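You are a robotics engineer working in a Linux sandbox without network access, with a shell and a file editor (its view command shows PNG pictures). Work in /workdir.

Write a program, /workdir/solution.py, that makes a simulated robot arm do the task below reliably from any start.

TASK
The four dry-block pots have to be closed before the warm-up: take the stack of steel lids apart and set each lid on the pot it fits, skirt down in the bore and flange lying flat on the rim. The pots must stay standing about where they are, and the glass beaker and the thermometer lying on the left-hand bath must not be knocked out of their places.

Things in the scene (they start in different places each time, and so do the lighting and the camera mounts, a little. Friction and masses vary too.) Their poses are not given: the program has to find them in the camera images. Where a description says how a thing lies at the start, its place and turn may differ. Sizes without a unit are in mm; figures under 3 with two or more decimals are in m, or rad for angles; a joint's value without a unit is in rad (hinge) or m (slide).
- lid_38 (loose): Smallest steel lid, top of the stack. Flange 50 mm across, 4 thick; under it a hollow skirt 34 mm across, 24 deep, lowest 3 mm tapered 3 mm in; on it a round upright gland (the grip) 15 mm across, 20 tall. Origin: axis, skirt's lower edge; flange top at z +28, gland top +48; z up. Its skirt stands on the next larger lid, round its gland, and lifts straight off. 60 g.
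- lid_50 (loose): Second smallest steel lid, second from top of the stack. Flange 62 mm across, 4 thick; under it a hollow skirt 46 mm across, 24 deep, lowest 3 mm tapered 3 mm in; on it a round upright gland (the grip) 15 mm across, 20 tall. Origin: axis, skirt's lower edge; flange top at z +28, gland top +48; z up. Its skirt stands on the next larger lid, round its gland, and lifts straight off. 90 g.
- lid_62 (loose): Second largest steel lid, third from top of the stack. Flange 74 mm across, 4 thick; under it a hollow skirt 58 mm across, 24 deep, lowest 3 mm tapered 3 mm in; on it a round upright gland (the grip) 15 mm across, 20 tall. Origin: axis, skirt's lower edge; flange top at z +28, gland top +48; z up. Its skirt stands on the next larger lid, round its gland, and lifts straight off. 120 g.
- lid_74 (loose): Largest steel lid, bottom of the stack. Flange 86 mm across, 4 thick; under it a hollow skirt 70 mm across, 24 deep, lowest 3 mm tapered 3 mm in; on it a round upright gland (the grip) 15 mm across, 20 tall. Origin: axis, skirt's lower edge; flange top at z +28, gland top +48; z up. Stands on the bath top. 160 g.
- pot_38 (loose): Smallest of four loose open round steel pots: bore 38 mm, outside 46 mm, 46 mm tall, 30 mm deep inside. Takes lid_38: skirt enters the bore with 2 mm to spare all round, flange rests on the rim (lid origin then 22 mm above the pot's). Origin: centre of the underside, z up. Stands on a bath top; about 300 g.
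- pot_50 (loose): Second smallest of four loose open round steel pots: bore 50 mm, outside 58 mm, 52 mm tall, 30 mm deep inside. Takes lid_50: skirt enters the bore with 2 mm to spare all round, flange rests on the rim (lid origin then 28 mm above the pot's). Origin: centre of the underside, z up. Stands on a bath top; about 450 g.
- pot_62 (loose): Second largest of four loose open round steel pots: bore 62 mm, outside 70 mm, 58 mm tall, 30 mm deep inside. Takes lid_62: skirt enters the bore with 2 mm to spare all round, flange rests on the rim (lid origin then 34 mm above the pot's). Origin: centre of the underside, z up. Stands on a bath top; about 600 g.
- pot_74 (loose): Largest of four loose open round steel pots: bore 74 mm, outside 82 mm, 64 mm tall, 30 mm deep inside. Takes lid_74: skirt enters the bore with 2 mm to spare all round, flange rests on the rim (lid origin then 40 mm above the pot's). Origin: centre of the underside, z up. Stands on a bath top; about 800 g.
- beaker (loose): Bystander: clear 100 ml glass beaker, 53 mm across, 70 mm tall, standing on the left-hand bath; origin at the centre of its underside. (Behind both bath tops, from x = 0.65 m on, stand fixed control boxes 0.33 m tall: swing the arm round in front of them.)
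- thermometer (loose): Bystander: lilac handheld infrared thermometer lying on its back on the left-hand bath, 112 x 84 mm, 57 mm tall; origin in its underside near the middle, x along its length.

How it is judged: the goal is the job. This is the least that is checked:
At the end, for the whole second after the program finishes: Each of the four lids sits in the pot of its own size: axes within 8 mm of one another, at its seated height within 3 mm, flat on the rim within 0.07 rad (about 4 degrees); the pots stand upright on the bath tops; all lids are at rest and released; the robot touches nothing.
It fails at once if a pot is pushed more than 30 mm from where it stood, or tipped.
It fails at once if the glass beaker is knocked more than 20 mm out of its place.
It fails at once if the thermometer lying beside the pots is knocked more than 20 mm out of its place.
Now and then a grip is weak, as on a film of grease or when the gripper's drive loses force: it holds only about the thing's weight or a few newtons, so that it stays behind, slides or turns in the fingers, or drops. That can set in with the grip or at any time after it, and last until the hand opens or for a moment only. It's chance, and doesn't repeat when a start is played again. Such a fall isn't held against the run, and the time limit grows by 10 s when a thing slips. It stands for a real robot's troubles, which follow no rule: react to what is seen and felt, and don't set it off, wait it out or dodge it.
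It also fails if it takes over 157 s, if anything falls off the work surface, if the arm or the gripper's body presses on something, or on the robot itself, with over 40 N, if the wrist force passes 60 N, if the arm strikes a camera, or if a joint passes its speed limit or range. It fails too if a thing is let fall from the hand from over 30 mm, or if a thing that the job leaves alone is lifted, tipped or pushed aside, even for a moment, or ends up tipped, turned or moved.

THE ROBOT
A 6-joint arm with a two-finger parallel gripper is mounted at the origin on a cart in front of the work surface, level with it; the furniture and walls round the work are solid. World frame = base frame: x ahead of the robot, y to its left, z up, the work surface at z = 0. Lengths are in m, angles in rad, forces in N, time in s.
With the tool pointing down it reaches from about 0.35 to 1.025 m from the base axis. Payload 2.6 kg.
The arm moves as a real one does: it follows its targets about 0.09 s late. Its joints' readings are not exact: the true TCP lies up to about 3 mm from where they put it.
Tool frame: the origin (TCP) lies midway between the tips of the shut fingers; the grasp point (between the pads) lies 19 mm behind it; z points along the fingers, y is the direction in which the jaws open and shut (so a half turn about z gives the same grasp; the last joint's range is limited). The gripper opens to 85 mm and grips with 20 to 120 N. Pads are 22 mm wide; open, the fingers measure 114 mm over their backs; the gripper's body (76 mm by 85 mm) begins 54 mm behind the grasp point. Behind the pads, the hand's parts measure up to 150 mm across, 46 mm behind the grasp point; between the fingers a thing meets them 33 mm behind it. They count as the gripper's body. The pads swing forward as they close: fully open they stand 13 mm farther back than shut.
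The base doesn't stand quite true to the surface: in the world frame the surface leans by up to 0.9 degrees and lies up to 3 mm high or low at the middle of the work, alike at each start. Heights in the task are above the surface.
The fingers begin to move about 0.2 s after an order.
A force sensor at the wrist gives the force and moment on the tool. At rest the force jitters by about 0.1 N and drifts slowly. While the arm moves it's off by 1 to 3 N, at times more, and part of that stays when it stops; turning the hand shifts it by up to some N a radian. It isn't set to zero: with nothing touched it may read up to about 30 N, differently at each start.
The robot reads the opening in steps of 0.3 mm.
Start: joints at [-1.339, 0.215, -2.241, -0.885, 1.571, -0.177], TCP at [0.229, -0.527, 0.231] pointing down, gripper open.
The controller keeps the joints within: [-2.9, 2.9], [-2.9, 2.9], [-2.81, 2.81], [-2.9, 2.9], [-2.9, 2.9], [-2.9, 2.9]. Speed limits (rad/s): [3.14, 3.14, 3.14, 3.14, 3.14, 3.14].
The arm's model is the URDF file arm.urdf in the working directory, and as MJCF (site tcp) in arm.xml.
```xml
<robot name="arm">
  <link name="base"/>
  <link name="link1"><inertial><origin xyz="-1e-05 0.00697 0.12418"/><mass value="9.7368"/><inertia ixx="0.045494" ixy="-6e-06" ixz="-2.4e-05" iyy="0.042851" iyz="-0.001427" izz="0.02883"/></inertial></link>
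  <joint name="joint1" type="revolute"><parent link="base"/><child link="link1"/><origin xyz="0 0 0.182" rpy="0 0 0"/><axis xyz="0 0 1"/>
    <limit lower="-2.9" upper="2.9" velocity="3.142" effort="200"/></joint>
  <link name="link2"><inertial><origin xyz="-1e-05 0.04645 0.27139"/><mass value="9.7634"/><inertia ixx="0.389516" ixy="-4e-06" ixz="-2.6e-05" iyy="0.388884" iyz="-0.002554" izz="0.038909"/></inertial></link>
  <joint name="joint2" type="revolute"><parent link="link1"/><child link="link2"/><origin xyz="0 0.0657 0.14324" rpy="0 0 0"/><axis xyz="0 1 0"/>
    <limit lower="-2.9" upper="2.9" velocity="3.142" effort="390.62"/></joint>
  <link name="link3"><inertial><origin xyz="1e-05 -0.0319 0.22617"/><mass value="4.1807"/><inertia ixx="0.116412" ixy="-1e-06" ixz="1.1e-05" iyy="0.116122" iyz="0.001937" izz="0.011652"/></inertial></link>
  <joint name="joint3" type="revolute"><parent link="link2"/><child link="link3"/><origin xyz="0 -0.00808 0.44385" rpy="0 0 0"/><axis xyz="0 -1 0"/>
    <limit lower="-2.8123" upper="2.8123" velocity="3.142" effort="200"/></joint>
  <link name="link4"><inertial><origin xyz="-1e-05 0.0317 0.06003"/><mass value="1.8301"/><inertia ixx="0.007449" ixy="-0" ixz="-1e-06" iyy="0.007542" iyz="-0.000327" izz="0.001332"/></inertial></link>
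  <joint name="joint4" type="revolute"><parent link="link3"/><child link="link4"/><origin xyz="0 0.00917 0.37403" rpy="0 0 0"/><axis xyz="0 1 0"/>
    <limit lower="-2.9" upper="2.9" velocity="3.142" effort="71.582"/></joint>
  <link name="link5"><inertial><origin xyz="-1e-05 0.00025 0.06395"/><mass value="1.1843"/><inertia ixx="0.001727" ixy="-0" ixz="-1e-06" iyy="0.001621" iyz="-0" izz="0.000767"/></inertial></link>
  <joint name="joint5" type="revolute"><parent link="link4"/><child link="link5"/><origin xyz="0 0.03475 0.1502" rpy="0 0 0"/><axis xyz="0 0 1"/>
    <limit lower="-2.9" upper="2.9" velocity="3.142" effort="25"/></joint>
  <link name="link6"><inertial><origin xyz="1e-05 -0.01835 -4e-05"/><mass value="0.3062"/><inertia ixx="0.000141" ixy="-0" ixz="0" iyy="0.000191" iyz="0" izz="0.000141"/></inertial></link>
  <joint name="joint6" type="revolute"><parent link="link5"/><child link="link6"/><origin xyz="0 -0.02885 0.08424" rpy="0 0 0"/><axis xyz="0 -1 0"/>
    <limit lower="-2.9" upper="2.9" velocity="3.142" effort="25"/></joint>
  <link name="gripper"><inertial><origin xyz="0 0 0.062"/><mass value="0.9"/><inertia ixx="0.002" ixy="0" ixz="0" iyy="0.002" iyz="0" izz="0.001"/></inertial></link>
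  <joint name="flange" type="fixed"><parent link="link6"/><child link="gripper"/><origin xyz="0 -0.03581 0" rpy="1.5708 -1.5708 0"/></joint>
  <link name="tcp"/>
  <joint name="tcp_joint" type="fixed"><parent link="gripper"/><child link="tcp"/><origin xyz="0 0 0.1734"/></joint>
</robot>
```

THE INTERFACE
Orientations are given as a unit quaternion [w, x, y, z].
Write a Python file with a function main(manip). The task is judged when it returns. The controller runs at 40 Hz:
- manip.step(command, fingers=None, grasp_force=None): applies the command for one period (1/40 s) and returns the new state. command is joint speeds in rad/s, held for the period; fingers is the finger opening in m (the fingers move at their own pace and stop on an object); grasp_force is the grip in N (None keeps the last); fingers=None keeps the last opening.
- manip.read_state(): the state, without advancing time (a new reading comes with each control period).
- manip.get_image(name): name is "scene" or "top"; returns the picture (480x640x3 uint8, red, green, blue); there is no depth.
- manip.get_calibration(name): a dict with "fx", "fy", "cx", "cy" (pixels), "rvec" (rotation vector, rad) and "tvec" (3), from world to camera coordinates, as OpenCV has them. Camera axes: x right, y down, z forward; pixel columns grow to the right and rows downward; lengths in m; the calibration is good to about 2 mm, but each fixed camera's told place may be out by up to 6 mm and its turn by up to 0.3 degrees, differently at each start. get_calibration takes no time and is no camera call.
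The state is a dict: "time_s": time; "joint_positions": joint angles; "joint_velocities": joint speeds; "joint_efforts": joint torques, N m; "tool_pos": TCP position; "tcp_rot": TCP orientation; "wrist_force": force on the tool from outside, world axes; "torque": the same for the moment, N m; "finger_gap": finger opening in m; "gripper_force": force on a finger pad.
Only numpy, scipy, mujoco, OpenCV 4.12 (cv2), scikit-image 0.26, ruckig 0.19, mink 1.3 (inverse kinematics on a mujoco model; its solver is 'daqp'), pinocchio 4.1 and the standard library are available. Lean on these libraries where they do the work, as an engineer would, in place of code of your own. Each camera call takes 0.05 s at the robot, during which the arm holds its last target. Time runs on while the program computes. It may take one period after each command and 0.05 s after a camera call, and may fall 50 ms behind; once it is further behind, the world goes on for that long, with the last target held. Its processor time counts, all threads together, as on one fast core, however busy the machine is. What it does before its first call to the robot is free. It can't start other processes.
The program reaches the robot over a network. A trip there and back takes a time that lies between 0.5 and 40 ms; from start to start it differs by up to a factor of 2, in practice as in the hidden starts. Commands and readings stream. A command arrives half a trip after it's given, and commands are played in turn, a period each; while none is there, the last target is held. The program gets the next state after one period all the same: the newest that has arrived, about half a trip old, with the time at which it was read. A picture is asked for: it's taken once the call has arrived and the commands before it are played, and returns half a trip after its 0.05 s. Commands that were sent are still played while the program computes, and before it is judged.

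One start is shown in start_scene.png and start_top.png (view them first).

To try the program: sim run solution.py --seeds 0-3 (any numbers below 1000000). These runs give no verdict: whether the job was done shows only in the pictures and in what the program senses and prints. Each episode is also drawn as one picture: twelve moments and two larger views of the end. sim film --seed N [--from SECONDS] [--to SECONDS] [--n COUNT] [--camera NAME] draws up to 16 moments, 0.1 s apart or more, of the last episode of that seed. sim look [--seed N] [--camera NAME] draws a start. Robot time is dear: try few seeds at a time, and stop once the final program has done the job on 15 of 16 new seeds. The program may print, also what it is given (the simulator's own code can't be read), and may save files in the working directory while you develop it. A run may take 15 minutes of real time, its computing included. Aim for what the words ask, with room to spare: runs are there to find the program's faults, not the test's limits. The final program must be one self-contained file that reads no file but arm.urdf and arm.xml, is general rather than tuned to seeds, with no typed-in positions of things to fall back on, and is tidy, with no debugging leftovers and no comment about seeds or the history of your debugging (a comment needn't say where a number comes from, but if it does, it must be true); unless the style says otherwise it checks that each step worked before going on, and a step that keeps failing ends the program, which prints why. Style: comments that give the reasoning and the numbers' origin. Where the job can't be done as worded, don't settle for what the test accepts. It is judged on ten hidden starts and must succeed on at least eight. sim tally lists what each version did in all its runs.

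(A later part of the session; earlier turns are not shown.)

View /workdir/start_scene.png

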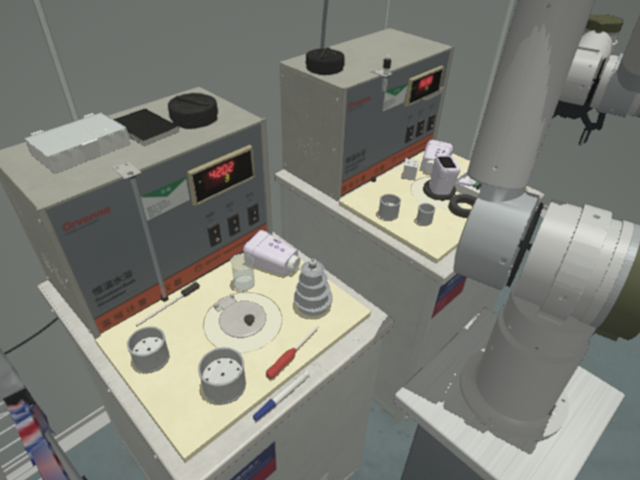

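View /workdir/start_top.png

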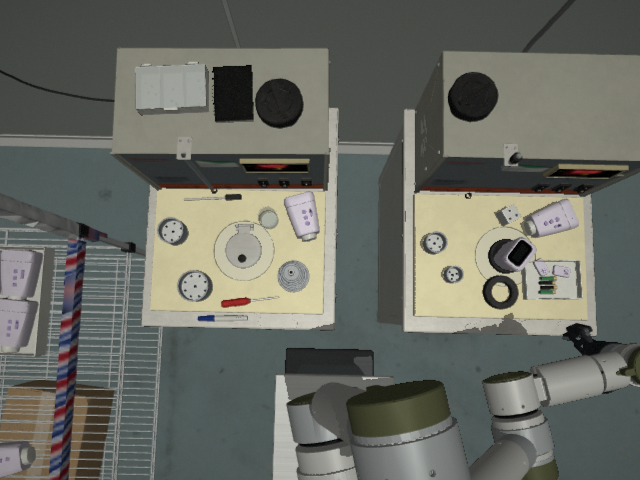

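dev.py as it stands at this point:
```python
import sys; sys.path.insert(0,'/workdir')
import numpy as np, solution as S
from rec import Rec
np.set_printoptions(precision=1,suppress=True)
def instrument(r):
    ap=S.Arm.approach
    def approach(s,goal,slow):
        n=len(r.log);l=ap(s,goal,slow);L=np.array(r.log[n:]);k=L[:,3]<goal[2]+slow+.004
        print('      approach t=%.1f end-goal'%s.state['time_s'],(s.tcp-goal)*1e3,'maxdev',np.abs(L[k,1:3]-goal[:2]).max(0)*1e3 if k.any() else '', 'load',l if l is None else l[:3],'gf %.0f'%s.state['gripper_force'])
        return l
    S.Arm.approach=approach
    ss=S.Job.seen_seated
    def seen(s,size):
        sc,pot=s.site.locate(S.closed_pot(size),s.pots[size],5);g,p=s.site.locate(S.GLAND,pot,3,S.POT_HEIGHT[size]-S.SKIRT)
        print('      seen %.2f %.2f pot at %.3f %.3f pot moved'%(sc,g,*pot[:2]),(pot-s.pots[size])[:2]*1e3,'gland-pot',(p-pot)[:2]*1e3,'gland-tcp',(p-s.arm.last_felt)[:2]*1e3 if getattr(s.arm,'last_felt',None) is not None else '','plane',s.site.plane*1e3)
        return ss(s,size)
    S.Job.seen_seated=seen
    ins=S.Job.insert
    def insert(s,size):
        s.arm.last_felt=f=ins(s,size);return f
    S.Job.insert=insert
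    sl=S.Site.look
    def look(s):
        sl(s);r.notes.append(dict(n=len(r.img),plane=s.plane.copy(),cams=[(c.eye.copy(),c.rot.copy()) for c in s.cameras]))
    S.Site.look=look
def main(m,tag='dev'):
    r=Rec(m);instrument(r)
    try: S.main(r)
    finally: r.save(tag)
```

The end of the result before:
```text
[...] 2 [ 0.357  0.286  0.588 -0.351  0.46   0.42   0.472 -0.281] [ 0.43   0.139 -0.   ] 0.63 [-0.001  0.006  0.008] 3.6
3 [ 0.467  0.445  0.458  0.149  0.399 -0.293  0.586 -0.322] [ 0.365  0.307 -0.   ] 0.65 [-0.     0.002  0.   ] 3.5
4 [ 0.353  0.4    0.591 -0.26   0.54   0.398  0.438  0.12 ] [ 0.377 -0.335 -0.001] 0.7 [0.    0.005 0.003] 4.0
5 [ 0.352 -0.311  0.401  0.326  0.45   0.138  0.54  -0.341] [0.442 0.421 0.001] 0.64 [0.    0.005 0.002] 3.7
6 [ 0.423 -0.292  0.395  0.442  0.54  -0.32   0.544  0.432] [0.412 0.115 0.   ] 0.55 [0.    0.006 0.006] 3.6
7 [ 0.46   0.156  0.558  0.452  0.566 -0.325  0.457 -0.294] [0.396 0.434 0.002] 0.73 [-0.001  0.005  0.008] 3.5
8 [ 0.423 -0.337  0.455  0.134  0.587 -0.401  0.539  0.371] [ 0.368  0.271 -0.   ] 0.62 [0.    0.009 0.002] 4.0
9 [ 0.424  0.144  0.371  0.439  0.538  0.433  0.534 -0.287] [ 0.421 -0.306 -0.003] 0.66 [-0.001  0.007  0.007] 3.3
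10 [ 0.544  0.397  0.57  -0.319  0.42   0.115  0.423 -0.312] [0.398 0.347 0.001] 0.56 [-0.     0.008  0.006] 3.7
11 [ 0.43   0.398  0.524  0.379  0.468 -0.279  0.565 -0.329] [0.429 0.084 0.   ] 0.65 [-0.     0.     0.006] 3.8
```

```bash
cd /workdir; time sim run dev.py --seeds 0-2
```

```text
seed 0: ran (74.82 s, 1.98 s of it while the program computed)
  peaks (forces smoothed over 0.04 s; joint_speed as a share of its limit): {'wrist_N': 12.74, 'joint_speed': 0.75}
  printed:
          approach t=5.6 end-goal [ 1.2 -1.   7.9] maxdev [1.2 1. ] load [-0.8  0.9  9.8] gf 5
          approach t=8.3 end-goal [ 0.   0.  -0.1] maxdev [0.6 0.7] load None gf 0
      14.3 s  cameras corrected by [0.1 0.4] mm
          approach t=17.7 end-goal [ 0.2  0.2 -0.1] maxdev [0.5 0.3] load None gf 0
          approach t=23.8 end-goal [ 1.3 -1.3  8.2] maxdev [1.3 1.3] load [-1.6  0.9 10.4] gf 60
          seen 0.68 0.61 pot at 0.470 -0.359 pot moved [ 1.1 -2.1] gland-pot [0.1 0. ] gland-tcp [-0.1 -0.8] plane [-1.9  5.1  8.6]
      26.8 s  lid_38 is seated
          approach t=30.2 end-goal [ 0.2  0.1 -0. ] maxdev [0.4 0.5] load None gf 0
          approach t=38.2 end-goal [0.6 0.9 7.2] maxdev [1.1 0.9] load [-2.1 -0.7  8.8] gf 59
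          seen 0.66 0.70 pot at 0.561 0.364 pot moved [1.4 0.6] gland-pot [-0.3 -0.5] gland-tcp [ 0.5 -0.8] plane [-1.7  8.5  6.4]
      42.2 s  lid_50 is seated
          approach t=45.9 end-goal [-0.   0.3 -0.1] maxdev [0.6 0.9] load None gf 0
          approach t=53.1 end-goal [1.1 0.1 4.9] maxdev [2.2 0.3] load [-3.4  0.  13.9] gf 60
          seen 0.48 0.69 pot at 0.415 0.108 pot moved [ 1.2 -0.6] gland-pot [-0.   0.8] gland-tcp [0.1 0.2] plane [-1.3  8.9  7.9]
      56.8 s  lid_62 is seated
          approach t=60.6 end-goal [ 0.2  0.2 -0.1] maxdev [1.  1.1] load None gf 0
          approach t=69.4 end-goal [0.7 0.9 5.2] maxdev [0.8 1. ] load [-2.4 -1.8 12.3] gf 60
          seen 0.67 0.73 pot at 0.444 0.438 pot moved [1.3 1.1] gland-pot [-0.2 -0.3] gland-tcp [ 0.3 -0.1] plane [-1.5 10.5  7.1]
      73.4 s  lid_74 is seated
      73.4 s  all four pots are closed
    saved dev_06737
seed 1: ran (76.78 s, 2.75 s of it while the program computed)
  peaks (forces smoothed over 0.04 s; joint_speed as a share of its limit): {'wrist_N': 12.95, 'joint_speed': 0.74}
  printed:
          approach t=6.1 end-goal [ 1.5 -0.9 10.8] maxdev [1.6 1. ] load [-1.   1.   9.5] gf 5
          approach t=8.9 end-goal [ 0.2  0.3 -0.1] maxdev [1.  0.4] load None gf 0
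      15.0 s  cameras corrected by [0.4 0.2] mm
          approach t=18.5 end-goal [ 0.2  0.3 -0.1] maxdev [0.8 0.5] load None gf 0
          approach t=25.9 end-goal [1.4 0.3 2.7] maxdev [1.8 0.5] load [-2.8 -0.3 13.4] gf 60
          seen 0.52 0.61 pot at 0.430 0.149 pot moved [0.5 0. ] gland-pot [-0.  -1.5] gland-tcp [-0.9 -1.8] plane [-0.2  3.5 10.2]
      29.7 s  lid_38 is seated
          approach t=33.2 end-goal [ 0.2  0.2 -0.1] maxdev [0.7 0.7] load None gf 0
          approach t=41.2 end-goal [0.9 1.  6.2] maxdev [1.2 1. ] load [-2.4 -1.   9. ] gf 60
          seen 0.68 0.67 pot at 0.569 0.336 pot moved [3.  1.7] gland-pot [-0.2 -0.7] gland-tcp [ 1.9 -0. ] plane [-1.5  7.   6.5]
      45.2 s  lid_50 is seated
          approach t=49.0 end-goal [-0.1  0.3 -0.2] maxdev [0.8 0.7] load None gf 0
          approach t=55.6 end-goal [ 1.  -0.8  5.2] maxdev [1.  1.1] load [-2.4  2.5 11.9] gf 60
          seen 0.71 0.66 pot at 0.391 -0.313 pot moved [ 1.7 -1.5] gland-pot [0.  0.5] gland-tcp [ 0.7 -0.2] plane [-1.4  7.7  7. ]
      58.5 s  lid_62 is seated
          approach t=62.5 end-goal [ 0.2  0.3 -0.1] maxdev [0.5 0.3] load None gf 0
          approach t=71.3 end-goal [0.7 1.  4.6] maxdev [0.7 1. ] load [-2.2 -1.5 11.9] gf 60
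          seen 0.62 0.67 pot at 0.480 0.419 pot moved [ 1.1 -0.4] gland-pot [ 0.2 -1.1] gland-tcp [ 0.7 -2.5] plane [-1.6  8.8  7.2]
      75.3 s  lid_74 is seated
      75.3 s  all four pots are closed
    saved dev_06027
seed 2: ran (76.1 s, 1.91 s of it while the program computed)
  peaks (forces smoothed over 0.04 s; joint_speed as a share of its limit): {'wrist_N': 14.57, 'joint_speed': 0.73}
  printed:
          approach t=6.1 end-goal [1.9 0.5 7.6] maxdev [1.9 0.5] load [-1.1  0.3 11.3] gf 6
          approach t=8.9 end-goal [-0.   0.1 -0.1] maxdev [1.4 0.4] load None gf 0
      15.6 s  cameras corrected by [-0.2  0.1] mm
          approach t=19.6 end-goal [ 0.   0.3 -0. ] maxdev [2.  0.3] load None gf 0
          approach t=26.1 end-goal [1.3 0.8 5.8] maxdev [1.4 1.3] load [-2.7 -1.4 14.4] gf 60
          seen 0.66 0.65 pot at 0.357 0.284 pot moved [0.9 0.7] gland-pot [-0.5 -0.3] gland-tcp [-0.9 -0.4] plane [-3.   6.7  6. ]
      29.9 s  lid_38 is seated
          approach t=34.0 end-goal [ 0.   0.1 -0.1] maxdev [2.3 0.1] load None gf 0
          approach t=41.3 end-goal [ 1.3 -0.7  9.4] maxdev [1.3 0.9] load [-2.1  1.2  9.5] gf 60
          seen 0.60 0.58 pot at 0.591 -0.357 pot moved [ 3.7 -1.8] gland-pot [0.1 0.9] gland-tcp [ 2.5 -0.2] plane [-3.   7.   5.6]
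      44.5 s  lid_50 is seated
          approach t=48.8 end-goal [-0.2  0.1 -0.1] maxdev [2.8 0.2] load None gf 0
          approach t=55.6 end-goal [0.7 0.6 8.2] maxdev [0.7 0.7] load [-2.8 -1.8 11.9] gf 60
          seen 0.71 0.66 pot at 0.462 0.418 pot moved [1.5 1.4] gland-pot [-0.7 -0. ] gland-tcp [0.2 0.7] plane [-2.   8.8  1.7]
      59.6 s  lid_62 is seated
          approach t=64.1 end-goal [ 0.   0.3 -0. ] maxdev [0.4 0.3] load None gf 0
          approach t=71.6 end-goal [ 0.8 -0.5  6.5] maxdev [0.8 0.5] load [-2.5  2.2 14.1] gf 60
          seen 0.60 0.60 pot at 0.472 -0.286 pot moved [ 0.9 -1.5] gland-pot [0.2 0.7] gland-tcp [ 0.3 -0.3] plane [-1.8 12.4  3.8]
      74.7 s  lid_74 is seated
      74.7 s  all four pots are closed
    saved dev_07102
seed 0 drawn, picture: /workdir/pics/film_17_0.png
seed 1 drawn, picture: /workdir/pics/film_17_1.png
seed 2 drawn, picture: /workdir/pics/film_17_2.png
3 run

real	3m9.924s
user	0m0.038s
sys	0m0.009s
```

```bash
cd /workdir; cat > drop.py <<'E'
import sys; sys.path.insert(0,'/workdir')
import numpy as np, solution as S, dev
def main(m):
    rng=np.random.default_rng();st=dict(size=None,done=set(),t=None)
    cp=S.Job.close_pot
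    def close(s,size):
        st['size']=size;st['t']=None;st['delay']=rng.uniform(.8,5.);cp(s,size)
    S.Job.close_pot=close
    tk=S.Arm.tick
    def tick(a):
        if st['size'] and st['size'] not in st['done']:
            t=a.state['time_s']
            if st['t'] is None and a.state['gripper_force']>30: st['t']=t
            if st['t'] and t>st['t']+st['delay'] and not -.3<a.tcp[1]<.14:
                st['done'].add(st['size']);st['until']=t+.3;print('   DROP',st['size'],t,a.tcp*1e3)
        o=a.opening
        if a.state['time_s']<st.get('until',0): a.opening=.019
        tk(a);a.opening=o
    S.Arm.tick=tick
    dev.main(m,'drop')
E
cat > off.py <<'E'
import sys; sys.path.insert(0,'/workdir')
import numpy as np, solution as S, dev
def main(m):
    rng=np.random.default_rng();ins=S.Job.insert
    def insert(s,size):
        a=rng.uniform(0,6.28);e=rng.uniform(.005,.009)*np.array([np.cos(a),np.sin(a),0]);print('   AIM ERROR',e*1e3)
        s.pots[size]=s.pots[size]+e
        try: return ins(s,size)
        finally: s.pots[size]=s.pots[size]-e
    S.Job.insert=insert
    dev.main(m,'off')
E
sim run drop.py --seeds 4-6; sim run off.py --seeds 8
```

```text
seed 4: ran (28.01 s, 3.48 s of it while the program computed)
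  peaks (forces smoothed over 0.04 s; joint_speed as a share of its limit): {'wrist_N': 9.57, 'joint_speed': 0.79}
  printed:
          approach t=6.0 end-goal [ 1.3 -1.1  6. ] maxdev [1.3 1.2] load [-0.8  0.9  9.6] gf 5
          approach t=8.7 end-goal [ 0.1  0.1 -0.1] maxdev [0.6 0.7] load None gf 0
      14.6 s  cameras corrected by [0.1 0.2] mm
          approach t=17.8 end-goal [ 0.3  0.2 -0.1] maxdev [0.4 0.3] load None gf 0
       DROP 38 19.075 [ 375.7 -333.9  163.4]
          seen 0.42 0.34 pot at 0.357 0.399 pot moved [-0.1  0.2] gland-pot [-7.7 -5.1] gland-tcp  plane [-2.5  8.   4.9]
      25.4 s  lid_38 is not seated
      25.4 s  lid_38 lies at [ 0.5 -0.3  0. ], tilted by 139 degrees
    Stopped: lid_38 has fallen over
    saved drop_06287
seed 5: ran (35.08 s, 3.23 s of it while the program computed)
  peaks (forces smoothed over 0.04 s; joint_speed as a share of its limit): {'wrist_N': 8.87, 'joint_speed': 0.73}
  printed:
          approach t=6.3 end-goal [1.2 1.3 9. ] maxdev [1.3 1.3] load [-0.7 -0.6  9. ] gf 5
          approach t=9.0 end-goal [-0.1  0.2 -0.1] maxdev [0.7 0.9] load None gf 0
      16.1 s  cameras corrected by [-0.   0.3] mm
          approach t=20.3 end-goal [-0.3  0.3 -0.1] maxdev [0.4 0.5] load None gf 0
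       DROP 38 24.2667 [ 353.  -301.7  170.9]
          approach t=29.1 end-goal [ 0.   0.1 -0.1] maxdev [1.1 1.2] load None gf 0
          seen 0.43 0.27 pot at 0.354 -0.311 pot moved [2.6 0. ] gland-pot [-7.6  5.9] gland-tcp  plane [-0.4  4.5  0.8]
      32.0 s  lid_38 is not seated
      32.0 s  lid_38 lies at [ 0.3 -0.3  0. ], tilted by 143 degrees
    Stopped: lid_38 has fallen over
    saved drop_06267
seed 6: ran (104.09 s, 5.08 s of it while the program computed)
  peaks (forces smoothed over 0.04 s; joint_speed as a share of its limit): {'wrist_N': 42.74, 'joint_speed': 0.74}
  printed:
          approach t=5.8 end-goal [1.6 0.4 6.6] maxdev [2.1 0.4] load [-0.7  0.1  9.8] gf 5
          approach t=8.6 end-goal [ 0.   0.1 -0.1] maxdev [2.  0.3] load None gf 0
      15.2 s  cameras corrected by [-0.2  0.1] mm
          approach t=19.2 end-goal [ 0.1  0.3 -0.1] maxdev [2.7 0.3] load None gf 0
          approach t=26.4 end-goal [ 1.  -1.2  4.8] maxdev [1.  1.2] load [-2.6  1.4 12.9] gf 27
       DROP 38 28.2 [ 414.1 -300.   165. ]
          seen 0.59 0.59 pot at 0.432 -0.296 pot moved [11.5 -1.4] gland-pot [-0.9  0.5] gland-tcp [9.7 0.3] plane [-2.8  6.9  5. ]
      29.4 s  lid_38 is seated
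          approach t=33.5 end-goal [ 0.   0.1 -0.1] maxdev [3.  0.2] load None gf 0
       DROP 50 38.375 [393.3 441.3  77.9]
          approach t=39.2 end-goal [ 0.5  1.  19.6] maxdev [0.5 1. ] load [-2.2 -1.6 11. ] gf 59
      39.2 s  lid_50 stops 14 mm short; moving it by [-3.9  0.7] mm
          approach t=41.1 end-goal [ 0.5  0.9 19.5] maxdev [1.2 1.2] load [-2.6 -1.8 11.5] gf 60
      41.1 s  lid_50 stops 14 mm short; moving it by [ 2.4 -3.2] mm
          approach t=43.0 end-goal [ 0.4  0.9 19.6] maxdev [2.2 2.2] load [-3.1 -2.4 11.8] gf 60
      43.0 s  lid_50 stops 14 mm short; moving it by [ 3.5 -2. ] mm
          approach t=44.9 end-goal [ 1.1  1.1 19.6] maxdev [1.5 1.1] load [-2.2 -2.3 10.8] gf 60
      44.9 s  lid_50 stops 14 mm short; moving it by [ 1.8 -3.6] mm
          approach t=46.8 end-goal [ 0.8  0.7 19.6] maxdev [1.2 1.6] load [-2.5 -2.5 11.1] gf 60
      46.8 s  lid_50 stops 14 mm short; moving it by [0.2 4. ] mm
          approach t=48.7 end-goal [ 1.   1.3 19.7] maxdev [1.  3.8] load [-2.4 -1.2 10.1] gf 60
      48.7 s  lid_50 stops 14 mm short; moving it by [-1.4  3.7] mm
          approach t=50.5 end-goal [ 0.5  1.2 19.7] maxdev [0.8 1.2] load [-1.8 -1.1  8.3] gf 60
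      50.5 s  lid_50 stops 14 mm short; moving it by [ 3.9 -0.7] mm
          approach t=52.5 end-goal [ 1.1  1.2 19.7] maxdev [2.5 1.4] load [-2.3 -2.  10.7] gf 60
      52.5 s  lid_50 stops 14 mm short; moving it by [ 2.9 -2.7] mm
          seen 0.63 0.62 pot at 0.403 0.439 pot moved [ 9.  -1.9] gland-pot [ 0.1 -0.9] gland-tcp  plane [-3.1  6.7  5.6]
      57.0 s  lid_50 is not seated
      57.0 s  lid_50 lies at [0.4 0.4 0. ], tilted by 0 degrees
          approach t=63.1 end-goal [-0.4  0.3  0. ] maxdev [0.5 0.7] load None gf 0
          seen 0.59 0.62 pot at 0.401 0.439 pot moved [ 7.  -2.3] gland-pot [-0.4 -1. ] gland-tcp  plane [-3.1  6.7  5.6]
      68.3 s  lid_50 is not seated
      68.3 s  lid_50 lies at [0.4 0.4 0. ], tilted by 0 degrees
          approach t=73.8 end-goal [-0.3  0.2  0. ] maxdev [0.6 0.5] load None gf 0
          approach t=78.0 end-goal [ 0.8  0.8 27.9] maxdev [0.8 0.8] load [-0.8 -1.8  9.7] gf 59
      78.0 s  lid_50 stops 22 mm short; moving it by [ 4.  -0.2] mm
          approach t=81.8 end-goal [1.  1.3 5. ] maxdev [4.6 1.3] load [-3.6 -2.4 11.6] gf 60
          seen 0.63 0.64 pot at 0.405 0.441 pot moved [11.5  0. ] gland-pot [-0.4 -0.6] gland-tcp [ 6.2 -1.6] plane [-3.1  6.7  5.6]
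      85.8 s  lid_50 is seated
          approach t=90.1 end-goal [-0.   0.1 -0.1] maxdev [2.6 0.2] load None gf 0
       DROP 62 93.25 [ 530.5 -305.   164.9]
          approach t=95.9 end-goal [ 1.2 -0.7 26.4] maxdev [1.2 0.7] load [-3.2  2.4 11.6] gf 6
          seen 0.56 0.63 pot at 0.524 -0.324 pot moved [-11.6  -1.2] gland-pot [-1.4 -0. ] gland-tcp  plane [-3.1  6.7  5.6]
      99.0 s  lid_62 is not seated
      99.0 s  lid_62 lies at [ 0.5 -0.3 -0. ], tilted by 27 degrees
    Stopped: the hand ran into something at [ 0.5 -0.3  0.1]
    saved drop_03524
seed 4 drawn, picture: /workdir/pics/film_20_4.png
seed 5 drawn, picture: /workdir/pics/film_20_5.png
seed 6 drawn, picture: /workdir/pics/film_20_6.png
3 run
seed 8: ran (90.15 s, 1.67 s of it while the program computed)
  peaks (forces smoothed over 0.04 s; joint_speed as a share of its limit): {'wrist_N': 10.76, 'joint_speed': 0.73}
  printed:
          approach t=6.2 end-goal [1.6 0.8 7.4] maxdev [1.6 0.8] load [-1.1 -0.9 10.9] gf 5
          approach t=8.9 end-goal [-0.1  0.2 -0.1] maxdev [1.2 0.9] load None gf 0
      15.8 s  cameras corrected by [-0.2  0.1] mm
          approach t=19.9 end-goal [-0.1  0.3 -0.1] maxdev [2.  0.7] load None gf 0
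       AIM ERROR [ 1.2 -6.4  0. ]
          approach t=25.6 end-goal [ 1.1 -0.9 31.9] maxdev [1.1 1. ] load [-1.3  1.1 10.2] gf 60
      25.6 s  lid_38 stops 26 mm short; moving it by [-4.   0.2] mm
          approach t=27.4 end-goal [ 0.6 -0.5 31.4] maxdev [0.7 1.3] load [-1.4  1.5 10.3] gf 60
      27.4 s  lid_38 stops 25 mm short; moving it by [2.2 3.3] mm
          approach t=31.1 end-goal [ 1.3 -1.2  8.4] maxdev [1.3 2.1] load [-1.7  1.4 10.7] gf 60
          seen 0.66 0.63 pot at 0.423 -0.341 pot moved [ 1.9 -4.3] gland-pot [-0.6  0.1] gland-tcp [ 0.6 -0.1] plane [-1.6 12.2  1.2]
      34.0 s  lid_38 is seated
          approach t=38.3 end-goal [-0.   0.2 -0. ] maxdev [2.  0.7] load None gf 0
       AIM ERROR [2.8 7.6 0. ]
          approach t=42.5 end-goal [ 1.4  0.4 32.4] maxdev [1.5 0.5] load [1.6 0.3 6. ] gf 60
      42.5 s  lid_50 stops 26 mm short; moving it by [-3.  -2.6] mm
          approach t=44.3 end-goal [ 1.4  0.3 32.4] maxdev [2.  0.3] load [1.9 0.8 6.7] gf 60
      44.3 s  lid_50 stops 26 mm short; moving it by [-3.8 -1.3] mm
          approach t=46.0 end-goal [ 1.5  0.3 32.6] maxdev [1.6 0.3] load [-2.  -1.  11.7] gf 60
      46.0 s  lid_50 stops 27 mm short; moving it by [-3.3 -2.2] mm
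          approach t=49.6 end-goal [1.1 0.3 9.5] maxdev [1.8 0.3] load [-3.1  0.4 11.1] gf 60
          seen 0.51 0.59 pot at 0.447 0.135 pot moved [-5.3  0.8] gland-pot [-0.9  0.8] gland-tcp [ 0.1 -0.2] plane [-0.8 12.3 -1.5]
      53.3 s  lid_50 is seated
          approach t=57.7 end-goal [-0.2  0.1 -0.1] maxdev [2.4 0.9] load None gf 0
       AIM ERROR [-1.3  7.4  0. ]
          approach t=64.5 end-goal [ 1.1 -0.7 26.6] maxdev [1.1 0.7] load [-1.8  0.7  9.1] gf 60
      64.5 s  lid_62 stops 21 mm short; moving it by [ 0.1 -4. ] mm
          approach t=68.3 end-goal [ 1.2 -1.1  3.5] maxdev [1.9 2.8] load [-1.4  1.4  8.5] gf 59
          seen 0.63 0.58 pot at 0.585 -0.397 pot moved [0.3 2.2] gland-pot [-0.8  0.7] gland-tcp [-0.4  0.6] plane [-0.  16.1 -1. ]
      71.5 s  lid_62 is seated
          approach t=76.1 end-goal [-0.1  0.3 -0. ] maxdev [0.4 0.5] load None gf 0
       AIM ERROR [-2.1  6.2  0. ]
          approach t=81.0 end-goal [ 1.2  0.8 31. ] maxdev [1.2 0.8] load [-2.2 -2.3  9.9] gf 60
      81.0 s  lid_74 stops 25 mm short; moving it by [ 1.3 -3.8] mm
          approach t=84.7 end-goal [0.8 0.6 8.2] maxdev [1.8 2.5] load [-2.8 -1.1 11.1] gf 60
          seen 0.66 0.66 pot at 0.538 0.374 pot moved [1.6 2.5] gland-pot [-0.8  0.1] gland-tcp [ 0.8 -0.4] plane [-0.7 11.5 -0.1]
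      88.7 s  lid_74 is seated
      88.7 s  all four pots are closed
    saved off_05907
seed 8 drawn, picture: /workdir/pics/film_21_8.png
1 run
```

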